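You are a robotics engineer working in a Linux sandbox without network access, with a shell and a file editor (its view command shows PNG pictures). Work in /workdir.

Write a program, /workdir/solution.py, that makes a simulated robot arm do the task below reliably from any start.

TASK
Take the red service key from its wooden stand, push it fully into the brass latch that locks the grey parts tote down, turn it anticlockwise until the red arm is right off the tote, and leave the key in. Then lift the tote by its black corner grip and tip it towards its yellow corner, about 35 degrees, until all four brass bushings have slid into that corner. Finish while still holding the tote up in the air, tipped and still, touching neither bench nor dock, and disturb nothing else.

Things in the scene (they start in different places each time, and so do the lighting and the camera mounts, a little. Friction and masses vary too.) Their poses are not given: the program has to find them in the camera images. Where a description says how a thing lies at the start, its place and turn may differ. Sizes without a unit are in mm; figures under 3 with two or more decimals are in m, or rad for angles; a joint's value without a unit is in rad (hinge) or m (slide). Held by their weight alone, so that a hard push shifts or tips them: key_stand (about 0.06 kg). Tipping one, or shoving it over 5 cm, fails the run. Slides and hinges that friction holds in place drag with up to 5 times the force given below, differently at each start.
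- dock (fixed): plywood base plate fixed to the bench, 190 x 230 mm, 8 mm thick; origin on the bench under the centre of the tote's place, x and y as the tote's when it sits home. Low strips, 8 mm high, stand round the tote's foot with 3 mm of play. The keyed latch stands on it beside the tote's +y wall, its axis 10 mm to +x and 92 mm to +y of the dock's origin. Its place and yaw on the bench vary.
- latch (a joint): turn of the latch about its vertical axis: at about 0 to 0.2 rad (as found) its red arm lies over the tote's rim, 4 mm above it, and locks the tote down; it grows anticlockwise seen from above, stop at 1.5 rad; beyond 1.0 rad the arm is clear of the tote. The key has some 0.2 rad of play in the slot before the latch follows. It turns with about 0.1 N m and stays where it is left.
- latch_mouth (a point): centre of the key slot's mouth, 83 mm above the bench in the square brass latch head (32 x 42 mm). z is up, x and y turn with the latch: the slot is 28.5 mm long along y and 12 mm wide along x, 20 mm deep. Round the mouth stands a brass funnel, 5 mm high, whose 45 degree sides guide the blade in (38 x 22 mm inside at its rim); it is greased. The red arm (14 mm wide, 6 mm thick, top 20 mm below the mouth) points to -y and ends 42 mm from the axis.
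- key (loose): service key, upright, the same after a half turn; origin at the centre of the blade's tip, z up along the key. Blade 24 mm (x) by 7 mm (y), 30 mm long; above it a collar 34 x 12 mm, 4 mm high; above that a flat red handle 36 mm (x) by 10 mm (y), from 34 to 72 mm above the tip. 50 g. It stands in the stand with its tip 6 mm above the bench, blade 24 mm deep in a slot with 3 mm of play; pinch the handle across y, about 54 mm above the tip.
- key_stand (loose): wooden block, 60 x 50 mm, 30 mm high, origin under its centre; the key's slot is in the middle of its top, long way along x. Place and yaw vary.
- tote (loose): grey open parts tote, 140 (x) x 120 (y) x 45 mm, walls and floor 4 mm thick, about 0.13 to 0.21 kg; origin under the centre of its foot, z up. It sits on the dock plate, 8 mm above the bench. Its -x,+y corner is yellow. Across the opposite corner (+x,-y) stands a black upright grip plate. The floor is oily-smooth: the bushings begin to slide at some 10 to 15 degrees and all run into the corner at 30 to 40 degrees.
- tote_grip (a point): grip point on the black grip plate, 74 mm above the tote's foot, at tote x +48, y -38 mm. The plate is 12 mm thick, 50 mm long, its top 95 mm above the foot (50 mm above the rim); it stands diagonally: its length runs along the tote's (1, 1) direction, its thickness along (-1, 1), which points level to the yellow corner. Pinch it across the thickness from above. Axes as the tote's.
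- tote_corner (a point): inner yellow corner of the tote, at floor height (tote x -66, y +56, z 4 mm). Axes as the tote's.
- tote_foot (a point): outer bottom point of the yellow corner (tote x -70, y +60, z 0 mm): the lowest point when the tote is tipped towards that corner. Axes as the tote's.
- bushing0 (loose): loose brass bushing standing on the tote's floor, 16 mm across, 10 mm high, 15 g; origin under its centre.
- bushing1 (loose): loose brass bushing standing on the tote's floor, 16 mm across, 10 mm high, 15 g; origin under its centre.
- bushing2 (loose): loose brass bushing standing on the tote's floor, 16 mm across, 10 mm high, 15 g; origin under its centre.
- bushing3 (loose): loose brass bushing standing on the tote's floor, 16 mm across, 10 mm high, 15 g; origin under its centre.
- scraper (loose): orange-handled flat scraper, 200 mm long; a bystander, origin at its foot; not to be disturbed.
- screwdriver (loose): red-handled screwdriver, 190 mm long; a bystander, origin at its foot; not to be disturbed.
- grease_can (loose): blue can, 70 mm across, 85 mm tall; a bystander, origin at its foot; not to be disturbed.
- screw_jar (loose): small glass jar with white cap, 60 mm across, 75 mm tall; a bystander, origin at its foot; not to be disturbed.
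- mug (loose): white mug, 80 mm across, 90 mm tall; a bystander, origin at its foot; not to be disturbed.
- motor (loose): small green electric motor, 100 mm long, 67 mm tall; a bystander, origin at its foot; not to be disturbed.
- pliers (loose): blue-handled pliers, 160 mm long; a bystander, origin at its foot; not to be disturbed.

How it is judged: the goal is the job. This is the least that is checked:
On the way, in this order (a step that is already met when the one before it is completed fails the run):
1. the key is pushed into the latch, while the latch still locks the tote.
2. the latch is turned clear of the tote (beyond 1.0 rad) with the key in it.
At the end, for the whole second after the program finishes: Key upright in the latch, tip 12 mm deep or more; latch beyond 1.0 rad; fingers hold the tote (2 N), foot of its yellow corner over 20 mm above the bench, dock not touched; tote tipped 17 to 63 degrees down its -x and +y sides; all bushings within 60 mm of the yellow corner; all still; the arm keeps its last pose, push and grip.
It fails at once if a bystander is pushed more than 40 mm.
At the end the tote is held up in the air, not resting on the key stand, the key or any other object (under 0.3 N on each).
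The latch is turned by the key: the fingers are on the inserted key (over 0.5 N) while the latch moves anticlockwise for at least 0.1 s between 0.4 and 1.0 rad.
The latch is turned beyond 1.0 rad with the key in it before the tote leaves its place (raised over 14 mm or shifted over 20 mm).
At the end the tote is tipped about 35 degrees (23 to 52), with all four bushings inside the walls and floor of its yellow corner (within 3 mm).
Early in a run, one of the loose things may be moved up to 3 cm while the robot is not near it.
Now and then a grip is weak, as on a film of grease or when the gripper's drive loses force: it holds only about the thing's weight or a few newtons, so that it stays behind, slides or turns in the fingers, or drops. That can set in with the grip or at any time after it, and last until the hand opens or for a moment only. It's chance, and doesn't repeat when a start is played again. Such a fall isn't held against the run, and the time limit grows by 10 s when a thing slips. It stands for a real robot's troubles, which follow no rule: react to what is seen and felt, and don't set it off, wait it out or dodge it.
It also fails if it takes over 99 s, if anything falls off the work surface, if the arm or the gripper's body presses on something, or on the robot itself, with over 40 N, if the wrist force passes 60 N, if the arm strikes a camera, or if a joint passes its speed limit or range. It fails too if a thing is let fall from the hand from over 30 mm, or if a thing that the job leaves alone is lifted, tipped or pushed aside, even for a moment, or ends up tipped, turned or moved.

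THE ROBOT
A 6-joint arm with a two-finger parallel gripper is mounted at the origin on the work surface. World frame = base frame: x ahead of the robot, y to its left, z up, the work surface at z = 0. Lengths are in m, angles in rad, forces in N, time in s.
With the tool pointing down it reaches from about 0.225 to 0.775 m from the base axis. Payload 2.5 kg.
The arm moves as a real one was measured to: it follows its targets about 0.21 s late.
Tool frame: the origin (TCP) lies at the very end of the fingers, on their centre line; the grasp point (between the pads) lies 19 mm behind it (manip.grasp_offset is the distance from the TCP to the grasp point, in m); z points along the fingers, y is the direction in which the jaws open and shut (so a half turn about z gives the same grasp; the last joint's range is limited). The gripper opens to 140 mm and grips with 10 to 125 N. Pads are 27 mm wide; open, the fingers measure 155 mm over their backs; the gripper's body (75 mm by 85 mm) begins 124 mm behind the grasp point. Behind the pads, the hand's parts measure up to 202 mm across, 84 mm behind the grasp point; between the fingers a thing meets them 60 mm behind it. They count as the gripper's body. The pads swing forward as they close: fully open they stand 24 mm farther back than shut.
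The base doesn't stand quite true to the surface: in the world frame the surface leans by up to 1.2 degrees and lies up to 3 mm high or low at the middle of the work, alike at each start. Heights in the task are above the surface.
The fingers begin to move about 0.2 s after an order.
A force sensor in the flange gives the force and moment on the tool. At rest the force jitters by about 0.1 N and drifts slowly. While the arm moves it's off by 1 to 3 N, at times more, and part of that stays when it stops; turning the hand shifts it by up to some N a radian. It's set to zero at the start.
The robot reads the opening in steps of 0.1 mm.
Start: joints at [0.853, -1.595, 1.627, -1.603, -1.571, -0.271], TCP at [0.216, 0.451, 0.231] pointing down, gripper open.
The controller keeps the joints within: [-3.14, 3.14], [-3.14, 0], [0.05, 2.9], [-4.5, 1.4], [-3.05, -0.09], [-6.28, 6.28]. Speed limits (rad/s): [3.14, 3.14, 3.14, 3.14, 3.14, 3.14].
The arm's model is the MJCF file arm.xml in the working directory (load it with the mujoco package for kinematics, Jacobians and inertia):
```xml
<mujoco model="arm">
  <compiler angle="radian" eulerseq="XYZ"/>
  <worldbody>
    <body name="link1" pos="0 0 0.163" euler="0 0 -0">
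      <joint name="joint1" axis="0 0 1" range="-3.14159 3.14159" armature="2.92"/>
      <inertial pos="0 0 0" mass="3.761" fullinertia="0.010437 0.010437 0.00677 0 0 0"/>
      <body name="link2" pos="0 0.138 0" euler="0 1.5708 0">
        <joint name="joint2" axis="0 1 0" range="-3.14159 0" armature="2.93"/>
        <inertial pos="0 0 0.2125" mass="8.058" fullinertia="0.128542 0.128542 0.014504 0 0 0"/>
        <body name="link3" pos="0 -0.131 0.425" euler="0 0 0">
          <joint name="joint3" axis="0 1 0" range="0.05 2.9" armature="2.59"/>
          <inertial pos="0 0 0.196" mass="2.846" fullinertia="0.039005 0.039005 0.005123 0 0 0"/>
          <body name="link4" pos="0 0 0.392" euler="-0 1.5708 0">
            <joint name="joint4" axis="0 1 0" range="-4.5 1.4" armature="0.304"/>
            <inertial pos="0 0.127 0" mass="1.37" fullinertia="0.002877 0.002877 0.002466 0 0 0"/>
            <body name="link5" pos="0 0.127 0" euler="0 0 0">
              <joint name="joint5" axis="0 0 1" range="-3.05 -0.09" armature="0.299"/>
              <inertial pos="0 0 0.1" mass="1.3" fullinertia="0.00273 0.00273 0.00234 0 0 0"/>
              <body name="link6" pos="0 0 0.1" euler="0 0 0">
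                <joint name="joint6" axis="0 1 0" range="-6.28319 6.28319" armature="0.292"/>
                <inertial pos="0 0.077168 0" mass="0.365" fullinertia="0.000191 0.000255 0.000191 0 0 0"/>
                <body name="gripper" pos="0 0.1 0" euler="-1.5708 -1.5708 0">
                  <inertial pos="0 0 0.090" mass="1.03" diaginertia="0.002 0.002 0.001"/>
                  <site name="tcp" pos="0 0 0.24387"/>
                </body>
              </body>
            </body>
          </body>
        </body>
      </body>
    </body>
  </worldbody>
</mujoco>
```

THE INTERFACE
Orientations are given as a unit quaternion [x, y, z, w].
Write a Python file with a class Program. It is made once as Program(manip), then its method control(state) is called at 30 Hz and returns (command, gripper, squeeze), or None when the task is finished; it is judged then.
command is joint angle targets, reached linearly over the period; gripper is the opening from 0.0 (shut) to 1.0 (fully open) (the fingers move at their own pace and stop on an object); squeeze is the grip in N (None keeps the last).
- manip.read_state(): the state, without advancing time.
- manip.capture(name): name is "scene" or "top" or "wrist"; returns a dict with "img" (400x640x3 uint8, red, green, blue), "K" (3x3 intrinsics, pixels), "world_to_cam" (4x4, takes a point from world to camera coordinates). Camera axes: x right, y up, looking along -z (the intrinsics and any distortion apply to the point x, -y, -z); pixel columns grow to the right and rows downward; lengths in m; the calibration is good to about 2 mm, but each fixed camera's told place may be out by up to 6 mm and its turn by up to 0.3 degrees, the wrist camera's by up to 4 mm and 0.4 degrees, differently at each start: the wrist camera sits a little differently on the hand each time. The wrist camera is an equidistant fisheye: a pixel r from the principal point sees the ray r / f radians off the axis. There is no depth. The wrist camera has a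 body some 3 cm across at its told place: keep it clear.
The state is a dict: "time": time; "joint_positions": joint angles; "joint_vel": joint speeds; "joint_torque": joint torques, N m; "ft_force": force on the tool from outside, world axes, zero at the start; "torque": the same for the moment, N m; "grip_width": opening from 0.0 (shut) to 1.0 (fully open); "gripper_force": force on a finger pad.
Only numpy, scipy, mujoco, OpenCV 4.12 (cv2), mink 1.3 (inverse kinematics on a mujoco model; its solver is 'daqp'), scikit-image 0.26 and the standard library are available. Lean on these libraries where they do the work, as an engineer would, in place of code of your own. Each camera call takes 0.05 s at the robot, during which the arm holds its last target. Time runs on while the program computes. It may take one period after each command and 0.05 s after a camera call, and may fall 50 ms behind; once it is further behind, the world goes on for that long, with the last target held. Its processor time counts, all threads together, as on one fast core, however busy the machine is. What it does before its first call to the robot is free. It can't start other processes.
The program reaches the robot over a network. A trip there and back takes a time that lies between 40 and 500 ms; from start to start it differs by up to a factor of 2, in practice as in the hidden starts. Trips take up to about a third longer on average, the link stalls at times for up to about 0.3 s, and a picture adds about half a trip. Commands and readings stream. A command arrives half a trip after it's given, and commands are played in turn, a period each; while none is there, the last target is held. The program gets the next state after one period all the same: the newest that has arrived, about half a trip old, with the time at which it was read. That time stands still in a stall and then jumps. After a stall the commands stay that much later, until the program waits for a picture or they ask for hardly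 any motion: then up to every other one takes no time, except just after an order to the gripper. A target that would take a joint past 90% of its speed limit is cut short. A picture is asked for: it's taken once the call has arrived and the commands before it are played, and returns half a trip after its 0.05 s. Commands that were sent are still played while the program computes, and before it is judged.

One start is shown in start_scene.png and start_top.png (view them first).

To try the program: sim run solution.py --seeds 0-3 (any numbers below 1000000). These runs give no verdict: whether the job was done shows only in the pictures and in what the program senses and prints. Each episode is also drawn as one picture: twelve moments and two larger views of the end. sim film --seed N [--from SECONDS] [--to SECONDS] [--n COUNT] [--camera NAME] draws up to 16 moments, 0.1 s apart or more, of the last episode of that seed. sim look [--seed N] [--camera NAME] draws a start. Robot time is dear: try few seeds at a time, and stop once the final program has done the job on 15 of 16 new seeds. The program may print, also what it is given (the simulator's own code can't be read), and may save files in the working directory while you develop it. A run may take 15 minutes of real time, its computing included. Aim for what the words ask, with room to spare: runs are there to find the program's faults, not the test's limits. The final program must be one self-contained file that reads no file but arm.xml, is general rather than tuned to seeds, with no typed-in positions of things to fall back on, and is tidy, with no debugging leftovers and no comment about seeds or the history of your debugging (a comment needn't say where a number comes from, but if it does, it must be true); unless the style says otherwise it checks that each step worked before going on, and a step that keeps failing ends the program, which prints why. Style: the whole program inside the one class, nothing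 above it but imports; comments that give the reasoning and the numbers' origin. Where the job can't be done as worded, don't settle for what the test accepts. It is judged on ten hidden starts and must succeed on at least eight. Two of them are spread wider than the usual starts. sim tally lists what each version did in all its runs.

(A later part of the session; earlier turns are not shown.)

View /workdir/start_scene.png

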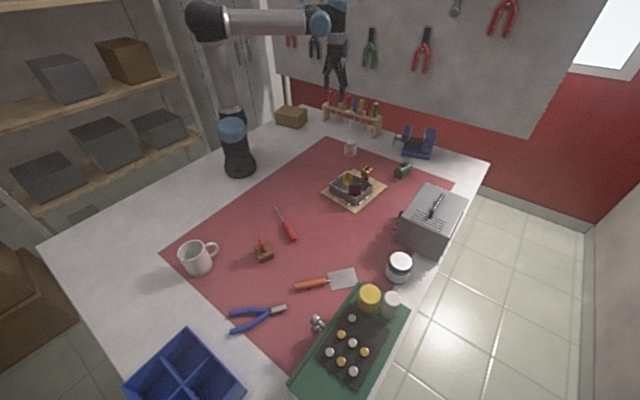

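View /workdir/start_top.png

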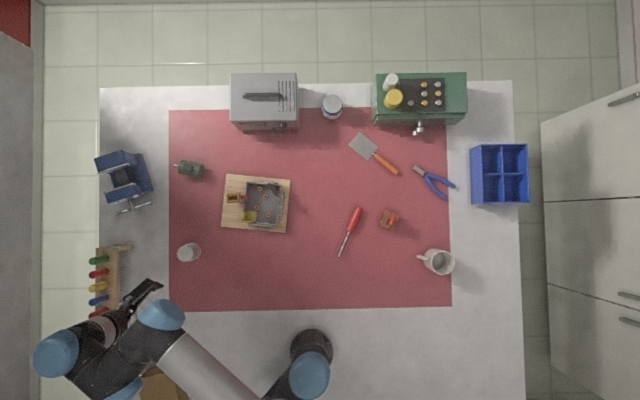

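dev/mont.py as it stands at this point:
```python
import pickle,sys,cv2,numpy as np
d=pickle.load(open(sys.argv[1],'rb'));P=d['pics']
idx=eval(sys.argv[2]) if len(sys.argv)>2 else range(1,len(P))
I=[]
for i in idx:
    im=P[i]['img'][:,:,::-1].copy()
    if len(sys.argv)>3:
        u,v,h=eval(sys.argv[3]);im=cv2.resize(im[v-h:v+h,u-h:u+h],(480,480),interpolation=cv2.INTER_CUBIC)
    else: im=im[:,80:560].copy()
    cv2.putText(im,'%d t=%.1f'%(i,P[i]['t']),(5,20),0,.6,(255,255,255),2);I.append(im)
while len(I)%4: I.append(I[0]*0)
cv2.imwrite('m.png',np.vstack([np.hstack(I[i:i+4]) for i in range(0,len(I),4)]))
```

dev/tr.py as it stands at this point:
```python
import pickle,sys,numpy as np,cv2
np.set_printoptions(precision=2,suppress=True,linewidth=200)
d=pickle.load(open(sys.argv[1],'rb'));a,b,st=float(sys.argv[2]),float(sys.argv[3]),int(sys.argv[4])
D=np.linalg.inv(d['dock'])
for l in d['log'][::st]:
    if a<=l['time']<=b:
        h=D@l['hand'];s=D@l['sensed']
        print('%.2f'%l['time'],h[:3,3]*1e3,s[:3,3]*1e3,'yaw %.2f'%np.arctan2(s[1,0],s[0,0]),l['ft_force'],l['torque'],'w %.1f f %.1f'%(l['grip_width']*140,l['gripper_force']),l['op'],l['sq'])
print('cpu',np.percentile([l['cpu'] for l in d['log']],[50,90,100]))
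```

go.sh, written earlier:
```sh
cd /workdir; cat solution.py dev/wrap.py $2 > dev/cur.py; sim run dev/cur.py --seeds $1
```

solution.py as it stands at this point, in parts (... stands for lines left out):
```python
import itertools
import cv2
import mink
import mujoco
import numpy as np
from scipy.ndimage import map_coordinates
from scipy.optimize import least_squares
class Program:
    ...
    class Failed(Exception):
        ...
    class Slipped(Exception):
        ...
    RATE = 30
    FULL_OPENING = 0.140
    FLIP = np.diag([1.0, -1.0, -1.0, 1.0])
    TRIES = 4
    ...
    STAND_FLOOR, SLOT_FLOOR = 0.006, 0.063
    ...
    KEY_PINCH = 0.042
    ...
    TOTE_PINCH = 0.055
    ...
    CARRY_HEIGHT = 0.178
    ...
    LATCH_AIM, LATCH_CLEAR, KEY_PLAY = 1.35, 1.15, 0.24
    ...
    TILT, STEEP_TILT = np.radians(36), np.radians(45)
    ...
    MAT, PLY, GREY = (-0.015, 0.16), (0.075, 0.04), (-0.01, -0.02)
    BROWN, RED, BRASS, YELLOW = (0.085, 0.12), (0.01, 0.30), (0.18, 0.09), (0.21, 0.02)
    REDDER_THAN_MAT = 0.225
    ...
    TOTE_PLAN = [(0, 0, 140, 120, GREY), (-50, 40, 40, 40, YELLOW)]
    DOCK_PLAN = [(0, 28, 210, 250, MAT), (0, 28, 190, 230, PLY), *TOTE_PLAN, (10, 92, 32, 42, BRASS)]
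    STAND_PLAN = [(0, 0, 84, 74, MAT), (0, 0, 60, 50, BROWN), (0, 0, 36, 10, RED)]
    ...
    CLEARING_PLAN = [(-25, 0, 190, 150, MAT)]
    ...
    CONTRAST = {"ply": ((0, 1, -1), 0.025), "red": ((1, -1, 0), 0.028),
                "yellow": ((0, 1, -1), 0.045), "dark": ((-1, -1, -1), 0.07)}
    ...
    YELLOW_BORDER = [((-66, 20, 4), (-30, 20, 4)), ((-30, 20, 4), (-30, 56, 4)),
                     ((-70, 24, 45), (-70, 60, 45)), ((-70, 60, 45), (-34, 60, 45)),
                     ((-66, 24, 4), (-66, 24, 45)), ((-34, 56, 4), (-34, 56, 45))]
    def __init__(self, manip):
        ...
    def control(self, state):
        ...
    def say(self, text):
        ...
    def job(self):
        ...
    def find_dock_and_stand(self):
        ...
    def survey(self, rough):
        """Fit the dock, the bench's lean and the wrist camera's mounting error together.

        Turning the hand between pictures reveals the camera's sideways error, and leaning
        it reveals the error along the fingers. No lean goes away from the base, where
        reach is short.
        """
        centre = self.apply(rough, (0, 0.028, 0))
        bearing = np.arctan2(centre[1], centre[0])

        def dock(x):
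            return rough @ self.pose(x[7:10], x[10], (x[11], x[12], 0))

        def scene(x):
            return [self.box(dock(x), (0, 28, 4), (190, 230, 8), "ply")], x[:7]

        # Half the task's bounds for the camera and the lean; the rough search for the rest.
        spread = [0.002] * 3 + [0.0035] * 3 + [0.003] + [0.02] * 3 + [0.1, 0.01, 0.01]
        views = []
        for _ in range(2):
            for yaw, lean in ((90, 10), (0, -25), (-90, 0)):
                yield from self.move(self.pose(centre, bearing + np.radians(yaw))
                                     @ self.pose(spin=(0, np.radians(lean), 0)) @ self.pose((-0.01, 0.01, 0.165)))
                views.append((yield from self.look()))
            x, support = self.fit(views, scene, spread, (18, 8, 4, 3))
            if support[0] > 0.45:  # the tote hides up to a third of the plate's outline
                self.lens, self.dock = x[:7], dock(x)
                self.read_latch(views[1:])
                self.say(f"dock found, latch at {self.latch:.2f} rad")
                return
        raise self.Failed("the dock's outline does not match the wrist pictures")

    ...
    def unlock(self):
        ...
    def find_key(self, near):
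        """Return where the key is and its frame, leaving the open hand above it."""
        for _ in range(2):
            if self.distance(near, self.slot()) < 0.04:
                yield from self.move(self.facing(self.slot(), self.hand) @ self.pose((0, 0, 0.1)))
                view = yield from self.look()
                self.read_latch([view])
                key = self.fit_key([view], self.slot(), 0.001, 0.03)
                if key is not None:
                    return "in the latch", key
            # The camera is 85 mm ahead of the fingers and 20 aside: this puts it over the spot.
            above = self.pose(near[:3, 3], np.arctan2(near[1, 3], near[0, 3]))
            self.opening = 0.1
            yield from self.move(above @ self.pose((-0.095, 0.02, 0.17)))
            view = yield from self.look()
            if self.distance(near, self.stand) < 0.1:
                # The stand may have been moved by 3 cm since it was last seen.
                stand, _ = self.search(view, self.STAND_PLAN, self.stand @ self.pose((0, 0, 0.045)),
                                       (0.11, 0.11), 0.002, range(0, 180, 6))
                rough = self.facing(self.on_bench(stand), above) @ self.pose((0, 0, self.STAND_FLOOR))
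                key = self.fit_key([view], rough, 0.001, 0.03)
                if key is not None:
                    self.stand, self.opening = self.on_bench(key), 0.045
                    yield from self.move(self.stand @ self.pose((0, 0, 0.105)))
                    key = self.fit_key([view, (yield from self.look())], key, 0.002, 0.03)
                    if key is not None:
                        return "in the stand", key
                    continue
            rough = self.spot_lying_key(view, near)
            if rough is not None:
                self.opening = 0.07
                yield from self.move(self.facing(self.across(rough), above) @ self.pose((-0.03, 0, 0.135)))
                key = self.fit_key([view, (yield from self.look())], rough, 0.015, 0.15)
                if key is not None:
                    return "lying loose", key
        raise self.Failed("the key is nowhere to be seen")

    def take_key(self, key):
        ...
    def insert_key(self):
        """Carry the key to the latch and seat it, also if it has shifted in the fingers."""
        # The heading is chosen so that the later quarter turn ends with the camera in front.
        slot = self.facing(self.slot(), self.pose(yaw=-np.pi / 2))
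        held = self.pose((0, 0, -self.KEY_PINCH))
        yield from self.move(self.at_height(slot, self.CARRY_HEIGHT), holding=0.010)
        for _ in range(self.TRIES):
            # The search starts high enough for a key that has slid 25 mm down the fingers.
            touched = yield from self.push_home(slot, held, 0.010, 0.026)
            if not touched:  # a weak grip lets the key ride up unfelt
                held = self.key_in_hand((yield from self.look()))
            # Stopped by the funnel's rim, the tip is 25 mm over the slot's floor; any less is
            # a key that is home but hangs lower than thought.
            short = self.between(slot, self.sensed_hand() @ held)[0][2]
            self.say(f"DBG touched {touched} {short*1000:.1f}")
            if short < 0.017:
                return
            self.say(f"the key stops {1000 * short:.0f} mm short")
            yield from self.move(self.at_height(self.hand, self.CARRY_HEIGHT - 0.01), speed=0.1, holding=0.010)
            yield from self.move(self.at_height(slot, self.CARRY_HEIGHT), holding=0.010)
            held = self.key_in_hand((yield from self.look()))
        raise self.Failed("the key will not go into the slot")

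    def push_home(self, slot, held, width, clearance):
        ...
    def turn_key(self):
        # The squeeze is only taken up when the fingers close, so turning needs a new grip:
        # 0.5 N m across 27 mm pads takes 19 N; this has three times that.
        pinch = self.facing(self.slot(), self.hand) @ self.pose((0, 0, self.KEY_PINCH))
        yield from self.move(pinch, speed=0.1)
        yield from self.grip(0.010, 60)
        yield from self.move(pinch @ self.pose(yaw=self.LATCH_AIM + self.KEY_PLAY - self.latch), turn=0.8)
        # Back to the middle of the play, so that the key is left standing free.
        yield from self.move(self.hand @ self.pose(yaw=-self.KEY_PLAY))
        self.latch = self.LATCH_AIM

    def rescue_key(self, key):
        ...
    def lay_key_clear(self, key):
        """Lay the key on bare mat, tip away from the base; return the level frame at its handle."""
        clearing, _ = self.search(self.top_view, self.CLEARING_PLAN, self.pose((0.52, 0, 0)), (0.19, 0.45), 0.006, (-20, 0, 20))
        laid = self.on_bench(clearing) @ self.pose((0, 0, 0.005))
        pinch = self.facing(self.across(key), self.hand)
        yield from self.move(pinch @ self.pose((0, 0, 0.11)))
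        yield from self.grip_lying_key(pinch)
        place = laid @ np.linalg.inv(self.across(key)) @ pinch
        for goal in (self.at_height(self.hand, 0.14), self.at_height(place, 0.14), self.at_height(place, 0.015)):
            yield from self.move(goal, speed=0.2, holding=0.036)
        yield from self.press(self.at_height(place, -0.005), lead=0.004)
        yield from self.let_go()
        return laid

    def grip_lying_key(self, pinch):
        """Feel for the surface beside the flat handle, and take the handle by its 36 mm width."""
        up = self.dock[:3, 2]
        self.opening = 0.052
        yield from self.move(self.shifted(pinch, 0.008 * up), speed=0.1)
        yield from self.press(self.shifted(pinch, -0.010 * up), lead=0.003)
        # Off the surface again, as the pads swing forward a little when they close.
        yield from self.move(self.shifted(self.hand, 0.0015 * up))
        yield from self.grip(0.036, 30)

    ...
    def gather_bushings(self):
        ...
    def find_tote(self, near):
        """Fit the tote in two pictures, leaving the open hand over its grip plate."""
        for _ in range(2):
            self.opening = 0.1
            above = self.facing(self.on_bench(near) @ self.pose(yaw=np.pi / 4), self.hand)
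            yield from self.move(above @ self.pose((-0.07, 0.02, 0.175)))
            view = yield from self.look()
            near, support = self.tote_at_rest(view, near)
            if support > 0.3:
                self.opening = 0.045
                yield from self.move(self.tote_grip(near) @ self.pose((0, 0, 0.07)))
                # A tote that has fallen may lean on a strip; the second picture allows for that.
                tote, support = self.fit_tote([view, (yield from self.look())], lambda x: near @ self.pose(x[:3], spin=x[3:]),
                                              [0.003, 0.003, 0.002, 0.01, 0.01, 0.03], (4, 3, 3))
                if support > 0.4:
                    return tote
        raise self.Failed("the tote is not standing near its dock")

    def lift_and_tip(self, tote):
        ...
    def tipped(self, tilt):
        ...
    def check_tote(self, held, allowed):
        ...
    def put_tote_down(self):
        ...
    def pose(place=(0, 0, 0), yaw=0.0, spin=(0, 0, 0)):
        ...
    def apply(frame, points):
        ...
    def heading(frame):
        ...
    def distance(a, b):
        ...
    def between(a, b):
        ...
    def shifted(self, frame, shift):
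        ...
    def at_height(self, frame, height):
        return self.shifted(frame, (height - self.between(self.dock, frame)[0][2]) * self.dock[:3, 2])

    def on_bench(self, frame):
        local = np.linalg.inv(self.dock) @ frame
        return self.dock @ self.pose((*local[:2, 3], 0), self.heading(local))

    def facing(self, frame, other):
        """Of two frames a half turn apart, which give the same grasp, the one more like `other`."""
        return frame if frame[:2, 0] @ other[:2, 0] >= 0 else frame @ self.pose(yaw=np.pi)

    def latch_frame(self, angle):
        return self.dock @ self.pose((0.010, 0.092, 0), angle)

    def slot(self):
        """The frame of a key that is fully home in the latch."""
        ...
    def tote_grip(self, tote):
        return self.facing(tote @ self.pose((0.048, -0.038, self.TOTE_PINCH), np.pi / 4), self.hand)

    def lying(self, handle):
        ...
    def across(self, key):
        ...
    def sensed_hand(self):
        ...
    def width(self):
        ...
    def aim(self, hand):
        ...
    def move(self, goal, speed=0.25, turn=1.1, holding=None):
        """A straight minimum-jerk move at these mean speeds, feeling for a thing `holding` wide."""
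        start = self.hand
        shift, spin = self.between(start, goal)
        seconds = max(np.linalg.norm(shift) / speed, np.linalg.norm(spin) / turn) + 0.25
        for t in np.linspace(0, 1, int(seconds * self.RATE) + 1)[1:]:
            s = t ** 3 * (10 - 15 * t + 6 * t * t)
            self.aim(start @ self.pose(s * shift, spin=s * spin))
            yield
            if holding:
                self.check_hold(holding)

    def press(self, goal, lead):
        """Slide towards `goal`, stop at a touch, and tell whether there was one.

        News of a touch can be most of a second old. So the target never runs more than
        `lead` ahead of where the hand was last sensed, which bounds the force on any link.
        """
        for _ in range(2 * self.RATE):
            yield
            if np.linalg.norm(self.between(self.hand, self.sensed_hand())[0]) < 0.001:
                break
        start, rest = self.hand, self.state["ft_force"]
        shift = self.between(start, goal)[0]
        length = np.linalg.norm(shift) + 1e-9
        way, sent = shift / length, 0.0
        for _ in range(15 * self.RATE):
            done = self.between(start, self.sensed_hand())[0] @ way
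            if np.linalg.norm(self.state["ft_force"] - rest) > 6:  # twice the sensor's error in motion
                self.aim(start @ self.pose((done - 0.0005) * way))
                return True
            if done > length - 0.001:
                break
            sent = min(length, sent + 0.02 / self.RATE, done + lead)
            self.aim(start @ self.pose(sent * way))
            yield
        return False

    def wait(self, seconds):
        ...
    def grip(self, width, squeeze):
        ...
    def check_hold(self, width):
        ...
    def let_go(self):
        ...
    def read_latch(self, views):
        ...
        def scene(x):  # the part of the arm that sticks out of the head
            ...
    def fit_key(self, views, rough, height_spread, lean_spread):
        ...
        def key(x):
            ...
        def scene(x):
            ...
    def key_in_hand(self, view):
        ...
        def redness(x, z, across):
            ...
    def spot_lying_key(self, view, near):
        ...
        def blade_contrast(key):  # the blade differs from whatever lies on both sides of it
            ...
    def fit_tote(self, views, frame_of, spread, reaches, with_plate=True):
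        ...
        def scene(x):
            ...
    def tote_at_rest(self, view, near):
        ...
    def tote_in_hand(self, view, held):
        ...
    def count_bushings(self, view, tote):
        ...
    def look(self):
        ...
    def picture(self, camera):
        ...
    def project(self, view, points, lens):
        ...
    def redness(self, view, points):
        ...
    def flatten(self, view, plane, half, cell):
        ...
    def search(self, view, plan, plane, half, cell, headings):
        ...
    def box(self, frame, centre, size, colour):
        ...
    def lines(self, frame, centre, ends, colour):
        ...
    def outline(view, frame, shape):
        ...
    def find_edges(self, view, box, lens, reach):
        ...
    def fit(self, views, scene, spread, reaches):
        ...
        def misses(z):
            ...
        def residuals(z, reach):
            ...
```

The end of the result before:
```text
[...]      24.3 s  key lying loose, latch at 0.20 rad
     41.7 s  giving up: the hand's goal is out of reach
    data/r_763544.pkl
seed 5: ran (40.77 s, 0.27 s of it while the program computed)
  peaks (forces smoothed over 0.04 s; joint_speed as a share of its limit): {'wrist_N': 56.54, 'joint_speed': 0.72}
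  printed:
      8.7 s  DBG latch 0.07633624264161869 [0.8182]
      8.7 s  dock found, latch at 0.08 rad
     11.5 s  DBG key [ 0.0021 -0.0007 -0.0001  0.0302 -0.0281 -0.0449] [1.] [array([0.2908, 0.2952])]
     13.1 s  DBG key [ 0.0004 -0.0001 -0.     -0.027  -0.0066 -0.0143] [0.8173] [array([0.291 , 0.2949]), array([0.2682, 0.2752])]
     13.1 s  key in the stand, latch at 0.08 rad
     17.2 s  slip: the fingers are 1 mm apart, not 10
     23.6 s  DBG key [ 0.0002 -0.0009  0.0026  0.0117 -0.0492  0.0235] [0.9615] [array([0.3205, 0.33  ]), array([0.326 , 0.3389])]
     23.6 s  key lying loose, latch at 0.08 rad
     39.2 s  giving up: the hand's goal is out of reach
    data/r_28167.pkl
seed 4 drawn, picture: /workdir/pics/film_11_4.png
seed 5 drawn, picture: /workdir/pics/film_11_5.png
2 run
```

```bash
cd /workdir; python dev/mont.py data/r_763544.pkl "range(6,len(P))"; cp m.png m1.png; python dev/mont.py data/r_28167.pkl "range(6,len(P))"; python -c "
import cv2,numpy as np
cv2.imwrite('m.png',np.vstack([cv2.imread('m1.png'),cv2.imread('m.png')]))"; python dev/tr.py data/r_28167.pkl 24 41 6
```

View /workdir/m.png

View /workdir/pics/film_11_5.png

```text
24.13 [-156.7  -249.16  117.76] [-154.67 -272.4   137.46] yaw 1.66 [-1.61 -2.89  0.32] [-0.22  0.11  0.02] w 70.0 f 0.0 0.052 15
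24.33 [-156.7  -249.16  104.41] [-156.08 -255.95  124.85] yaw 1.68 [-1.66 -0.53 -0.01] [-0.01  0.1   0.01] w 70.0 f 0.0 0.052 15
24.52 [-156.7  -249.16   78.64] [-156.51 -250.46  119.4 ] yaw 1.68 [-1.15 -1.48 -0.07] [-0.1   0.07  0.03] w 52.7 f 0.0 0.052 15
24.73 [-156.7  -249.16   49.1 ] [-156.5  -249.45  108.6 ] yaw 1.68 [-1.   -1.59  0.54] [-0.13  0.09  0.03] w 52.0 f 0.0 0.052 15
24.93 [-156.7  -249.16   26.84] [-156.36 -249.38   88.13] yaw 1.68 [-1.49 -1.28  0.29] [-0.1   0.11  0.01] w 52.0 f 0.0 0.052 15
25.13 [-156.7  -249.16   18.09] [-156.32 -249.38   59.27] yaw 1.68 [-1.43 -2.31  1.31] [-0.14  0.13  0.03] w 52.0 f 0.0 0.052 15
25.32 [-156.7  -249.16   17.65] [-156.51 -249.27   35.9 ] yaw 1.68 [-1.26 -0.69 -0.13] [-0.07  0.12 -0.02] w 52.0 f 0.0 0.052 15
25.52 [-156.7  -249.16   17.65] [-156.72 -249.15   22.25] yaw 1.68 [-1.27 -1.26 -0.07] [-0.13  0.12  0.  ] w 52.0 f 0.0 0.052 15
25.73 [-156.7  -249.16   16.32] [-156.72 -249.15   18.38] yaw 1.68 [-1.02 -1.31  0.69] [-0.11  0.09  0.02] w 52.0 f 0.0 0.052 15
25.93 [-156.7  -249.16   14.76] [-156.71 -249.15   17.76] yaw 1.68 [-1.47 -1.21  0.53] [-0.11  0.12  0.01] w 52.0 f 0.0 0.052 15
26.12 [-156.7  -249.16   13.93] [-156.67 -249.18   16.93] yaw 1.68 [-1.22 -1.5   0.53] [-0.12  0.08  0.04] w 52.0 f 0.0 0.052 15
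26.32 [-156.7  -249.16   12.26] [-156.71 -249.16   15.26] yaw 1.68 [-1.08 -1.35  0.23] [-0.11  0.09  0.03] w 52.0 f 0.0 0.052 15
26.53 [-156.7  -249.16   11.24] [-156.69 -249.17   14.24] yaw 1.68 [-0.86 -0.91  0.54] [-0.09  0.1   0.01] w 52.0 f 0.0 0.052 15
26.73 [-156.7  -249.16    9.76] [-156.71 -249.16   12.76] yaw 1.68 [-1.18 -1.07  0.7 ] [-0.11  0.12  0.01] w 52.0 f 0.0 0.052 15
26.93 [-156.7  -249.16    8.63] [-156.7  -249.17   11.63] yaw 1.68 [-1.38 -0.63  0.85] [-0.06  0.12 -0.01] w 52.0 f 0.0 0.052 15
27.13 [-156.7  -249.16    7.29] [-156.71 -249.16   10.29] yaw 1.68 [-0.23 -1.42  0.58] [-0.11  0.06  0.05] w 52.0 f 0.0 0.052 15
27.32 [-156.7  -249.16    6.11] [-156.7  -249.16    9.11] yaw 1.68 [-1.4  -1.33  0.4 ] [-0.11  0.1   0.02] w 52.0 f 0.0 0.052 15
27.53 [-156.7  -249.16    4.77] [-156.7  -249.16    7.77] yaw 1.68 [-1.18 -1.06  0.43] [-0.1   0.11  0.01] w 52.0 f 0.0 0.052 15
27.73 [-156.7  -249.16    3.54] [-156.7  -249.16    6.54] yaw 1.68 [-1.18 -1.6   0.33] [-0.12  0.09  0.03] w 52.0 f 0.0 0.052 15
27.93 [-156.7  -249.16    2.25] [-156.7  -249.16    5.25] yaw 1.68 [-1.25 -1.1   0.13] [-0.1   0.11  0.01] w 52.0 f 0.0 0.052 15
28.12 [-156.7  -249.16    1.05] [-156.7  -249.15    4.05] yaw 1.68 [-1.57 -1.36  0.33] [-0.12  0.1   0.02] w 52.0 f 0.0 0.052 15
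28.33 [-156.7  -249.16   -0.28] [-156.7  -249.16    2.72] yaw 1.68 [-0.91 -1.42  0.08] [-0.11  0.06  0.03] w 52.0 f 0.0 0.052 15
28.53 [-156.7  -249.16    2.16] [-156.63 -249.2     1.63] yaw 1.68 [-4.91  1.95 15.44] [ 1.08  1.73 -0.06] w 52.0 f 7.2 0.052 15
28.73 [-156.7  -249.16    3.63] [-156.4  -249.3     1.41] yaw 1.68 [-14.6   11.05  49.16] [ 4.13  6.06 -0.3 ] w 52.1 f 23.9 0.052 15
28.93 [-156.7  -249.16    3.63] [-156.57 -249.19    1.67] yaw 1.68 [-6.21  2.55 12.35] [ 1.13  1.95 -0.1 ] w 52.1 f 5.8 0.052 15
29.12 [-156.7  -249.16    3.63] [-156.67 -249.18    2.91] yaw 1.68 [-1.27 -0.87 -0.1 ] [-0.07  0.07  0.01] w 52.0 f 0.0 0.0 30
29.33 [-156.7  -249.16    3.63] [-156.68 -249.18    3.52] yaw 1.68 [-1.23 -1.13  0.26] [-0.09  0.09  0.01] w 52.0 f 0.0 0.0 30
29.53 [-156.7  -249.16    4.12] [-156.55 -249.24    3.74] yaw 1.68 [-1.1  -1.45  1.75] [-0.13  0.02  0.02] w 34.2 f 29.8 0.0 30
29.73 [-156.7  -249.16   25.2 ] [-156.55 -249.24    3.75] yaw 1.68 [-1.15 -1.82  2.  ] [-0.14  0.01  0.02] w 34.2 f 29.8 0.0 30
29.93 [-156.7  -249.16   76.54] [-156.78 -249.12    4.18] yaw 1.68 [-1.71 -1.88 -0.59] [-0.13  0.09  0.02] w 34.2 f 29.6 0.0 30
30.13 [-156.7  -249.16  124.52] [-156.84 -249.1    18.73] yaw 1.68 [-1.12 -0.92 -2.  ] [-0.08  0.06  0.01] w 34.2 f 29.6 0.0 30
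30.32 [-156.7  -249.16  139.93] [-155.97 -249.59   57.41] yaw 1.68 [-1.21 -1.79 -0.73] [-0.1   0.05  0.03] w 34.2 f 29.6 0.0 30
30.53 [-155.24 -249.86  140.  ] [-155.51 -249.85  106.97] yaw 1.68 [-1.14 -1.18 -0.31] [-0.07  0.07  0.02] w 34.2 f 29.6 0.0 30
30.73 [-143.92 -255.26  140.  ] [-156.13 -249.48  132.77] yaw 1.68 [-0.69 -0.45  0.02] [-0.07  0.07  0.01] w 34.2 f 29.6 0.0 30
30.93 [-118.75 -267.26  140.  ] [-155.45 -249.73  138.79] yaw 1.69 [-1.83 -1.18 -1.68] [-0.03  0.08  0.01] w 34.2 f 29.6 0.0 30
31.13 [ -82.81 -284.41  140.  ] [-147.28 -253.64  139.89] yaw 1.77 [-2.52 -0.65 -0.39] [-0.01  0.16 -0.01] w 34.2 f 29.6 0.0 30
31.33 [ -43.32 -303.25  140.  ] [-126.84 -263.42  140.29] yaw 1.95 [-1.32 -1.75 -0.74] [-0.08  0.2  -0.02] w 34.2 f 29.6 0.0 30
31.53 [  -8.75 -319.75  140.  ] [ -94.94 -278.69  140.62] yaw 2.23 [-2.65 -3.52  1.19] [-0.19  0.22 -0.06] w 34.2 f 29.6 0.0 30
31.73 [  14.17 -330.68  140.  ] [ -57.17 -296.75  140.74] yaw 2.57 [-1.91 -4.15  0.11] [-0.32  0.19 -0.11] w 34.2 f 29.6 0.0 30
31.93 [  23.33 -335.05  140.  ] [ -21.38 -313.83  140.56] yaw 2.89 [-0.66 -5.26 -1.22] [-0.38  0.09 -0.12] w 34.2 f 29.6 0.0 30
32.13 [  24.1  -335.42  139.49] [   5.22 -326.49  140.21] yaw 3.12 [-1.96 -7.81 -0.96] [-0.48  0.11 -0.21] w 34.2 f 29.6 0.0 30
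32.33 [  24.1  -335.42  118.32] [  19.12 -333.1   139.98] yaw -3.04 [-0.87 -6.7  -0.43] [-0.51  0.07 -0.22] w 34.2 f 29.6 0.0 30
32.52 [  24.1  -335.42   68.52] [  23.19 -335.    139.38] yaw -3.00 [-1.73 -7.25  0.31] [-0.49  0.09 -0.23] w 34.2 f 29.6 0.0 30
32.73 [  24.1  -335.42   25.54] [  24.34 -335.55  124.77] yaw -2.99 [-1.34 -7.12  0.08] [-0.48  0.1  -0.23] w 34.2 f 29.6 0.0 30
32.92 [  24.1  -335.42   15.  ] [  24.81 -335.8    86.65] yaw -2.99 [-1.37 -7.14 -1.04] [-0.47  0.1  -0.21] w 34.2 f 29.6 0.0 30
33.13 [  24.1  -335.42   15.  ] [  24.47 -335.64   40.86] yaw -2.99 [-0.95 -8.45 -1.47] [-0.49  0.08 -0.22] w 34.2 f 29.6 0.0 30
33.33 [  24.1  -335.42   15.  ] [  24.02 -335.39   20.05] yaw -2.99 [-1.8  -6.84 -0.85] [-0.45  0.13 -0.23] w 34.2 f 29.6 0.0 30
33.52 [  24.1  -335.42   14.33] [  24.04 -335.39   15.82] yaw -2.99 [-1.45 -7.75 -0.62] [-0.49  0.1  -0.22] w 34.2 f 29.6 0.0 30
33.73 [  24.1  -335.42   11.08] [  24.06 -335.41   15.08] yaw -2.99 [-1.69 -7.88 -0.09] [-0.51  0.09 -0.23] w 34.2 f 29.6 0.0 30
33.93 [  24.1  -335.42   10.49] [  24.1  -335.42   14.49] yaw -2.99 [-0.92 -7.93  0.07] [-0.51  0.07 -0.21] w 34.2 f 29.6 0.0 30
34.13 [  24.1  -335.42    8.02] [  24.04 -335.39   12.02] yaw -2.99 [-0.72 -6.89  0.12] [-0.47  0.05 -0.19] w 34.2 f 29.6 0.0 30
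34.33 [  24.1  -335.42    6.83] [  24.07 -335.41   10.83] yaw -2.99 [-1.12 -7.03  0.23] [-0.47  0.07 -0.2 ] w 34.2 f 29.6 0.0 30
34.53 [  24.1  -335.42    4.82] [  24.07 -335.4     8.82] yaw -2.99 [-1.07 -7.29 -0.04] [-0.49  0.07 -0.2 ] w 34.2 f 29.6 0.0 30
34.73 [  24.1  -335.42    3.23] [  24.06 -335.4     7.23] yaw -2.99 [-1.47 -7.19 -0.31] [-0.48  0.11 -0.21] w 34.2 f 29.6 0.0 30
34.93 [  24.1  -335.42    1.48] [  24.07 -335.41    5.48] yaw -2.99 [-1.04 -7.4  -0.02] [-0.49  0.07 -0.2 ] w 34.2 f 29.6 0.0 30
35.13 [  24.1  -335.42   -0.24] [  24.06 -335.4     3.76] yaw -2.99 [-1.46 -7.11 -0.33] [-0.48  0.1  -0.21] w 34.2 f 29.6 0.0 30
35.33 [  24.1  -335.42    3.56] [  24.44 -335.62    2.78] yaw -2.99 [-3.59 -6.02 12.89] [ 0.04  0.99 -0.21] w 34.2 f 30.8 0.0 30
35.53 [  24.1  -335.42    3.56] [  25.23 -336.08    2.32] yaw -2.99 [-4.64 -4.88 23.72] [ 0.21  1.24 -0.18] w 34.2 f 31.8 0.050222 30
35.73 [  24.1  -335.42    3.56] [  24.21 -335.48    2.81] yaw -2.99 [-1.52 -6.73  0.18] [-0.46  0.1  -0.2 ] w 34.2 f 29.8 0.050222 30
35.93 [  24.1  -335.42    3.59] [  24.11 -335.43    3.39] yaw -2.99 [-1.31 -7.07 -0.14] [-0.45  0.09 -0.21] w 48.0 f 0.0 0.050222 30
36.13 [  24.1  -335.42   10.84] [  24.11 -335.42    3.54] yaw -2.99 [-1.1  -6.87 -0.18] [-0.44  0.09 -0.2 ] w 50.3 f 0.0 0.050222 30
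36.33 [  24.1  -335.42   38.46] [  24.09 -335.41    3.67] yaw -2.99 [-0.85 -6.84  0.12] [-0.44  0.07 -0.2 ] w 50.3 f 0.0 0.050222 30
36.53 [  24.1  -335.42   81.78] [  23.96 -335.37    8.69] yaw -2.99 [-1.49 -8.12 -0.77] [-0.51  0.1  -0.23] w 50.3 f 0.0 0.050222 30
36.73 [  24.1  -335.42  125.11] [  24.1  -335.44   29.63] yaw -2.99 [-1.98 -7.22 -0.45] [-0.44  0.11 -0.22] w 50.3 f 0.0 0.050222 30
36.93 [  24.1  -335.42  152.72] [  24.54 -335.66   67.1 ] yaw -2.99 [-1.28 -7.88 -0.37] [-0.48  0.12 -0.23] w 50.3 f 0.0 0.050222 30
37.12 [  24.1  -335.42  159.97] [  24.8  -335.8   107.92] yaw -2.99 [-1.14 -7.62 -0.69] [-0.45  0.12 -0.22] w 50.3 f 0.0 0.050222 30
37.33 [  24.02 -335.43  159.99] [  24.65 -335.71  141.99] yaw -2.99 [-1.13 -6.93  0.61] [-0.43  0.09 -0.22] w 50.3 f 0.0 0.050222 30
37.53 [  23.29 -335.54  159.93] [  24.34 -335.54  156.31] yaw -2.99 [-0.49 -7.76  0.52] [-0.49  0.06 -0.2 ] w 50.3 f 0.0 0.050222 30
37.73 [  21.4  -335.83  159.77] [  24.09 -335.46  159.4 ] yaw -2.99 [-1.01 -7.4  -0.81] [-0.43  0.09 -0.2 ] w 50.3 f 0.0 0.050222 30
37.93 [  18.13 -336.32  159.5 ] [  23.51 -335.52  159.85] yaw -2.96 [-0.83 -7.03 -0.41] [-0.46  0.06 -0.21] w 50.3 f 0.0 0.050222 30
38.13 [  13.48 -337.03  159.1 ] [  21.99 -335.74  159.8 ] yaw -2.88 [-1.19 -7.72  0.26] [-0.48  0.06 -0.25] w 50.3 f 0.0 0.050222 30
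38.33 [   7.64 -337.91  158.61] [  19.19 -336.16  159.57] yaw -2.73 [ 1.28 -8.22 -0.79] [-0.52 -0.01 -0.25] w 50.3 f 0.0 0.050222 30
38.53 [   0.96 -338.92  158.05] [  15.03 -336.79  159.22] yaw -2.51 [ 0.04 -8.98 -0.4 ] [-0.52 -0.03 -0.28] w 50.3 f 0.0 0.050222 30
38.73 [  -6.16 -339.99  157.45] [   9.89 -337.58  158.81] yaw -2.24 [ 1.96 -9.43  0.51] [-0.56 -0.14 -0.33] w 50.3 f 0.0 0.050222 30
38.93 [ -13.23 -341.06  156.85] [   3.28 -338.58  158.26] yaw -1.89 [ 3.49 -9.16 -0.28] [-0.55 -0.21 -0.37] w 50.3 f 0.0 0.050222 30
39.13 [ -19.81 -342.05  156.3 ] [  -3.65 -339.64  157.67] yaw -1.52 [ 4.23 -8.99  0.64] [-0.54 -0.28 -0.39] w 50.3 f 0.0 0.050222 30
cpu [0.   0.   0.18]
```

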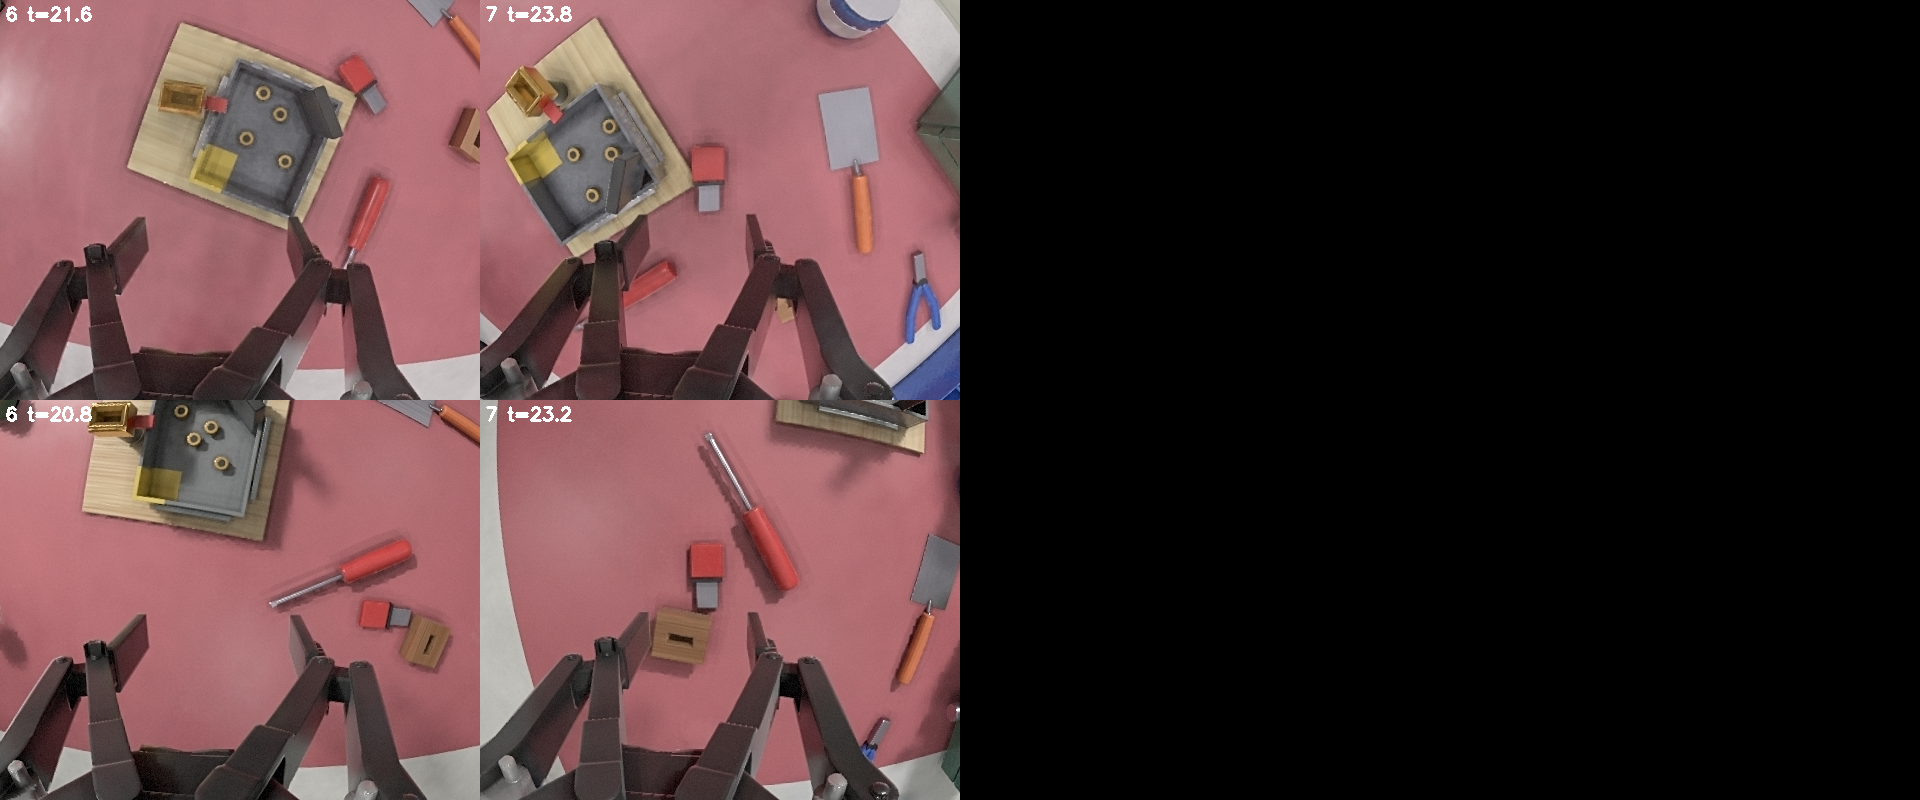

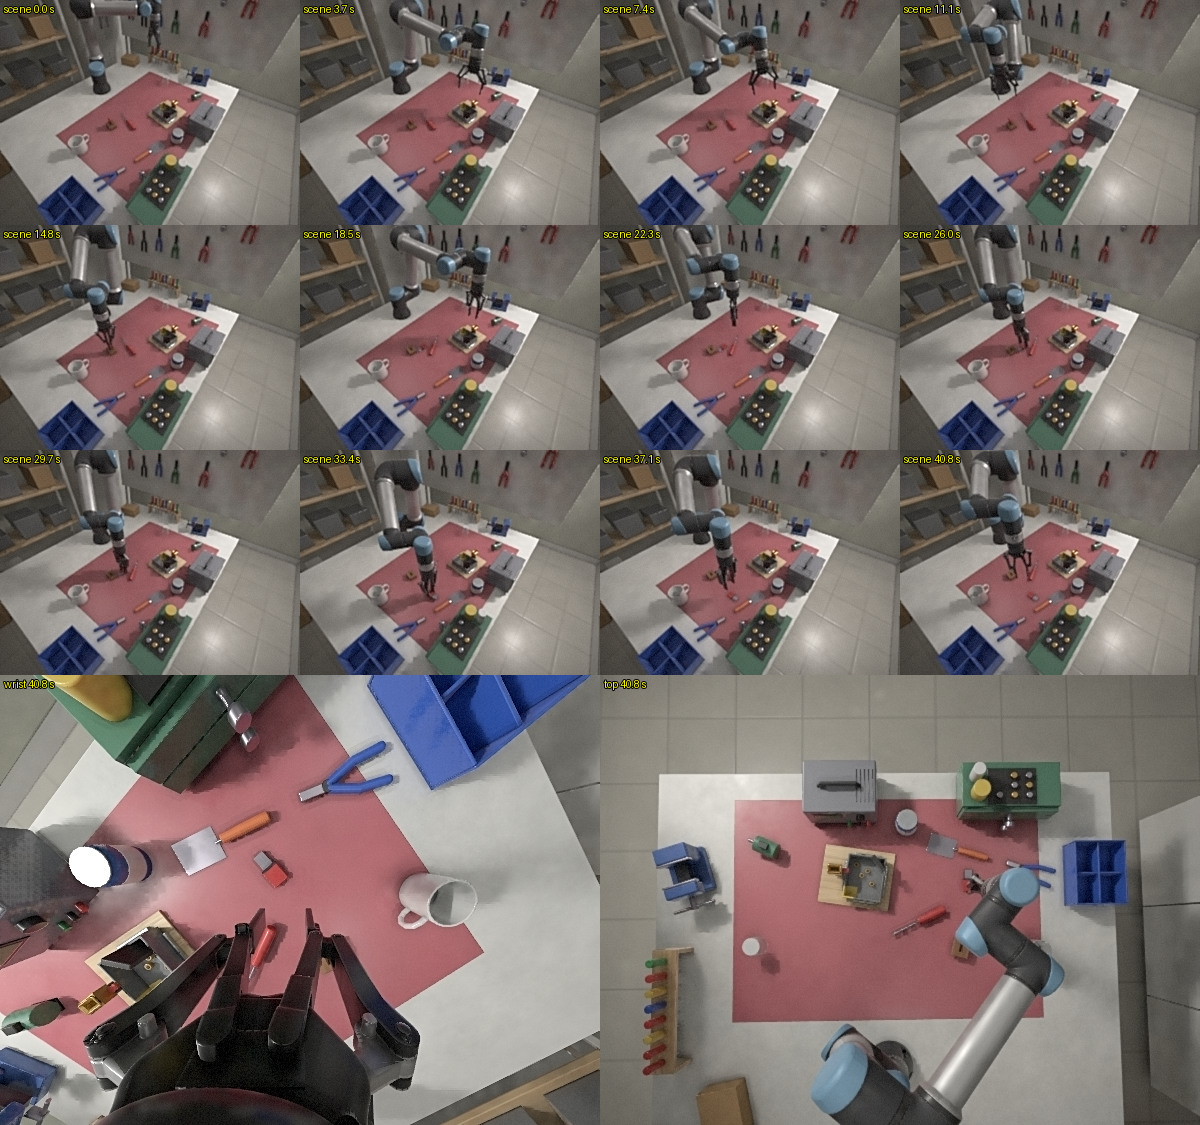

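```bash
cd /workdir; python - <<'E'
s=open('solution.py').read()
def R(a,b):
    global s
    assert s.count(a)>=1,a
    s=s.replace(a,b)
R('''    def facing(self, frame, other):
        """Of two frames a half turn apart, which give the same grasp, the one more like `other`."""
        return frame if frame[:2, 0] @ other[:2, 0] >= 0 else frame @ self.pose(yaw=np.pi)
''','''    def handier(self, frame, lead=0.0):
        """Of two frames a half turn apart, which give the same grasp, the easier to turn to.

        A short turn is preferred, and one that leaves the last joint near its middle once
        the hand has turned on by `lead`.
        """
        def effort(option):
            turn = self.heading(np.linalg.inv(self.hand) @ option)
            return abs(turn) + 0.7 * abs(self.arm.q[5] - turn - lead)

        return min((frame, frame @ self.pose(yaw=np.pi)), key=effort)
''')
R('self.facing(self.slot(), self.hand)','self.handier(self.slot())')
R('self.facing(self.on_bench(stand), above)','self.handier(self.on_bench(stand))')
R('self.facing(self.across(rough), above)','self.handier(self.across(rough))')
R('''        # The heading is chosen so that the later quarter turn ends with the camera in front.
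        slot = self.facing(self.slot(), self.pose(yaw=-np.pi / 2))
''','''        slot = self.handier(self.slot(), lead=self.LATCH_AIM)
''')
R('self.facing(self.on_bench(near) @ self.pose(yaw=np.pi / 4), self.hand)','self.handier(self.on_bench(near) @ self.pose(yaw=np.pi / 4))')
R('self.facing(tote @ self.pose((0.048, -0.038, self.TOTE_PINCH), np.pi / 4), self.hand)','self.handier(tote @ self.pose((0.048, -0.038, self.TOTE_PINCH), np.pi / 4))')
R('''        pinch = self.facing(self.across(key), self.hand)
''','''        # The pads may sit anywhere along the handle, if that keeps them off a neighbour.
        pinches = [self.handier(self.across(key)) @ self.pose((x, 0, 0)) for x in (0, 0.01, -0.01, 0.018, -0.018)]
        pinch = next(filter(self.fingers_fit, pinches), None)
        if pinch is None:
            raise self.Failed("there is no room for the fingers beside the fallen key")
''')
R('''    def grip_lying_key(self, pinch):''','''    def fingers_fit(self, pinch):
        """Whether the fingers, 48 mm apart, come down clear of the tote, the latch and the stand."""
        tips = self.apply(pinch, list(itertools.product((-0.014, 0, 0.014), (-0.032, -0.024, 0.024, 0.032), [0])))

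        def within(frame, half):
            return (abs(self.apply(np.linalg.inv(frame), tips)[:, :2]) < half).all(1)

        walls = within(self.dock, (0.073, 0.063)) & ~within(self.dock, (0.064, 0.054))
        plate = within(self.dock @ self.pose((0.048, -0.038, 0), np.pi / 4), (0.028, 0.009))
        stand = within(self.stand, (0.032, 0.027)) & (self.between(self.dock, pinch)[0][2] < 0.03)
        return not (walls | plate | stand | within(self.slot(), (0.023, 0.018))).any()

    def grip_lying_key(self, pinch):''')
R('self.opening = 0.052','self.opening = 0.048')
R('''        yield from self.press(self.shifted(pinch, -0.010 * up), lead=0.003)
''','''        # Bare fingertips are stiff: 3 mm of lead was measured to give over 50 N.
        yield from self.press(self.shifted(pinch, -0.010 * up), lead=0.0016)
''')
R('''self.sensed_hand())[0]) < 0.001:''','''self.sensed_hand())[0]) < 0.0006:''')
R('self.at_height(place, -0.005), lead=0.004)','self.at_height(place, -0.005), lead=0.003)')
R('self.at_height(place, 0.015)','self.at_height(place, 0.012)')
R('''        seconds = max(''','''        angle = np.linalg.norm(spin)
        if angle > 2.5 and abs(self.arm.q[5] - spin[2]) > 4:  # a half turn may as well unwind the last joint
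            spin *= 1 - 2 * np.pi / angle
        seconds = max(''')
R('''        for _ in range(2):
            if self.distance(near, self.slot()) < 0.04:''','''        for near in (near, self.stand, self.on_bench(self.slot())):
            if self.distance(near, self.slot()) < 0.04:''')
R('''            self.opening = 0.1
            yield from self.move(above @ self.pose((-0.095''','''            self.opening = self.FULL_OPENING
            yield from self.move(above @ self.pose((-0.095''')
R("self.stand, self.opening = self.on_bench(key), 0.045","self.stand, self.opening = self.on_bench(key), 0.045")
open('solution.py','w').write(s)
E
grep -n facing solution.py; bash dev/go.sh 4-5 dev/f.py
```

```text
seed 4: ran (104.86 s, 0.49 s of it while the program computed)
  peaks (forces smoothed over 0.04 s; joint_speed as a share of its limit): {'wrist_N': 23.57, 'joint_speed': 0.65}
  printed:
      9.2 s  DBG latch 0.19733041534432202 [0.8182]
      9.2 s  dock found, latch at 0.20 rad
     11.6 s  DBG key [-0.0004  0.0007 -0.0001  0.0001  0.001  -0.0251] [1.] [array([0.2573, 0.2583])]
     13.4 s  DBG key [ 0.0001 -0.0006 -0.0021 -0.0033  0.0006 -0.0144] [0.975] [array([0.2554, 0.2563]), array([0.2491, 0.2656])]
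     13.4 s  key in the stand, latch at 0.20 rad
     17.8 s  slip: the fingers are 1 mm apart, not 10
     25.0 s  DBG key [ 0.0004  0.0025  0.0067  0.3005  0.0568 -0.0307] [0.8846] [array([0.2565, 0.2939]), array([0.2491, 0.2557])]
     25.0 s  key lying loose, latch at 0.20 rad
     46.7 s  DBG key [-0.0005 -0.0009  0.0038 -0.0116 -0.0059  0.0039] [0.8942] [array([0.2667, 0.2704]), array([0.2611, 0.2654])]
     69.0 s  DBG latch 0.05708648874297277 [0.1818]
     69.0 s  DBG key [-0.001   0.0002 -0.0001 -0.0185  0.0011 -0.0633] [0.9231] [array([0.269 , 0.2744])]
     69.0 s  key in the latch, latch at 0.20 rad
     76.0 s  DBG latch 1.2810487360643907 [0.5455]
     76.0 s  DBG key [-0.0004  0.0002 -0.0001 -0.0114  0.0078  0.0344] [0.6923] [array([0.2562, 0.2688])]
     76.0 s  key in the latch, latch at 1.28 rad
     79.2 s  DBG tote [-0.0021  0.0021  0.0031] [0.473  0.7188 0.5417]
     81.0 s  DBG tote [-0.0004  0.0002 -0.0011  0.0085  0.0087  0.0009] [0.6149 0.6771 0.625 ]
     84.6 s  DBG tote [-0.0005 -0.0002 -0.0007  0.0064] [0.8243 0.6562]
     84.6 s  DBG moved 1.5
     84.6 s  tote lifted
     89.1 s  slip: the fingers are 0 mm apart, not 12
     92.5 s  DBG tote [0.001  0.0031 0.0138] [0.527  0.6979 0.3194]
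     94.4 s  DBG tote [ 0.0003 -0.0025  0.0046 -0.0613 -0.0231 -0.0125] [0.6757 0.651  0.4653]
     97.9 s  DBG tote [-0.0002 -0.0004 -0.0026 -0.0072] [0.8108 0.625 ]
     97.9 s  DBG moved 3.4
     97.9 s  tote lifted
    102.3 s  DBG tote [ 0.0002 -0.0002  0.001   0.0018] [0.7432 0.6146]
    102.3 s  DBG moved 1.2
    102.3 s  DBG bushing [-0.061  0.027 -0.   ] 1.0
    102.3 s  DBG bushing [-0.044  0.028 -0.   ] 1.0
    102.3 s  DBG bushing [-0.032  0.039 -0.   ] 1.0
    102.3 s  DBG bushing [-0.056  0.042 -0.   ] 1.0
    102.3 s  tote tipped 36 degrees, 4 bushings in the yellow corner
    103.3 s  DBG tote [ 0.0001 -0.0001  0.0003 -0.0012] [0.7432 0.6146]
    103.3 s  DBG moved 0.4
    103.3 s  done
    data/r_763544.pkl
seed 5: ran (98.59 s, 0.48 s of it while the program computed)
  peaks (forces smoothed over 0.04 s; joint_speed as a share of its limit): {'wrist_N': 35.28, 'joint_speed': 0.64}
  printed:
      8.7 s  DBG latch 0.0774727055859083 [0.8182]
      8.7 s  dock found, latch at 0.08 rad
     11.5 s  DBG key [ 0.0023 -0.0007 -0.0001  0.0302 -0.0278 -0.0313] [1.] [array([0.2931, 0.2967])]
     13.1 s  DBG key [ 0.0002  0.0004 -0.0001 -0.038   0.0036 -0.0498] [0.8654] [array([0.2916, 0.2932]), array([0.2641, 0.2736])]
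     13.1 s  key in the stand, latch at 0.08 rad
     17.1 s  slip: the fingers are 1 mm apart, not 10
     23.2 s  DBG key [-0.0008 -0.0007  0.0028 -0.0821 -0.0336  0.0192] [0.9519] [array([0.3138, 0.3355]), array([0.2947, 0.3291])]
     23.2 s  key lying loose, latch at 0.08 rad
     45.2 s  DBG key [ 0.0007 -0.0004  0.0042  0.0014  0.0046  0.    ] [0.9423] [array([0.3126, 0.3192]), array([0.2809, 0.2952])]
     64.8 s  DBG latch -0.06884291466464623 [0.2273]
     64.8 s  DBG key [-0.0015  0.0003 -0.0001 -0.0128 -0.0037 -0.0564] [0.9038] [array([0.331 , 0.3356])]
     64.8 s  key in the latch, latch at 0.08 rad
     71.6 s  DBG latch 1.288076301727076 [0.5909]
     71.6 s  DBG key [-0.0003  0.0007 -0.0001  0.0005 -0.013   0.0827] [0.7692] [array([0.2382, 0.2512])]
     71.6 s  key in the latch, latch at 1.29 rad
     74.6 s  DBG tote [-0.0032  0.002  -0.003 ] [0.6757 0.6667 0.4167]
     76.3 s  DBG tote [-0.0001  0.0004  0.0007 -0.0005  0.0049  0.0005] [0.7297 0.6667 0.5   ]
     79.6 s  DBG tote [ 0.0012 -0.0003  0.0002  0.0087] [0.8649 0.6354]
     79.6 s  DBG moved 1.3
     79.6 s  tote lifted
     83.8 s  slip: the fingers are 0 mm apart, not 12
     86.9 s  DBG tote [0.0004 0.0012 0.0418] [0.3649 0.5312 0.1806]
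     88.7 s  DBG tote [-0.0009  0.0011  0.0032  0.007   0.0166 -0.0012] [0.6554 0.5    0.2222]
     91.9 s  DBG tote [ 0.0066 -0.0003  0.0061  0.0053] [0.7297 0.75  ]
     91.9 s  DBG moved 9.2
     91.9 s  tote lifted
     96.2 s  DBG tote [-0.     -0.0003  0.001  -0.0074] [0.8378 0.6146]
     96.2 s  DBG moved 1.7
     96.2 s  DBG bushing [-0.058  0.028 -0.   ] 1.0
     96.2 s  DBG bushing [-0.041  0.03  -0.   ] 1.0
     96.2 s  DBG bushing [-0.053  0.043 -0.   ] 1.0
     96.2 s  DBG bushing [-0.031  0.043 -0.   ] 1.0
     96.2 s  tote tipped 36 degrees, 4 bushings in the yellow corner
     97.1 s  DBG tote [ 0.0001 -0.0002  0.0003 -0.0032] [0.8514 0.625 ]
     97.1 s  DBG moved 0.7
     97.1 s  done
    data/r_28167.pkl
seed 4 drawn, picture: /workdir/pics/film_13_4.png
seed 5 drawn, picture: /workdir/pics/film_13_5.png
2 run
```

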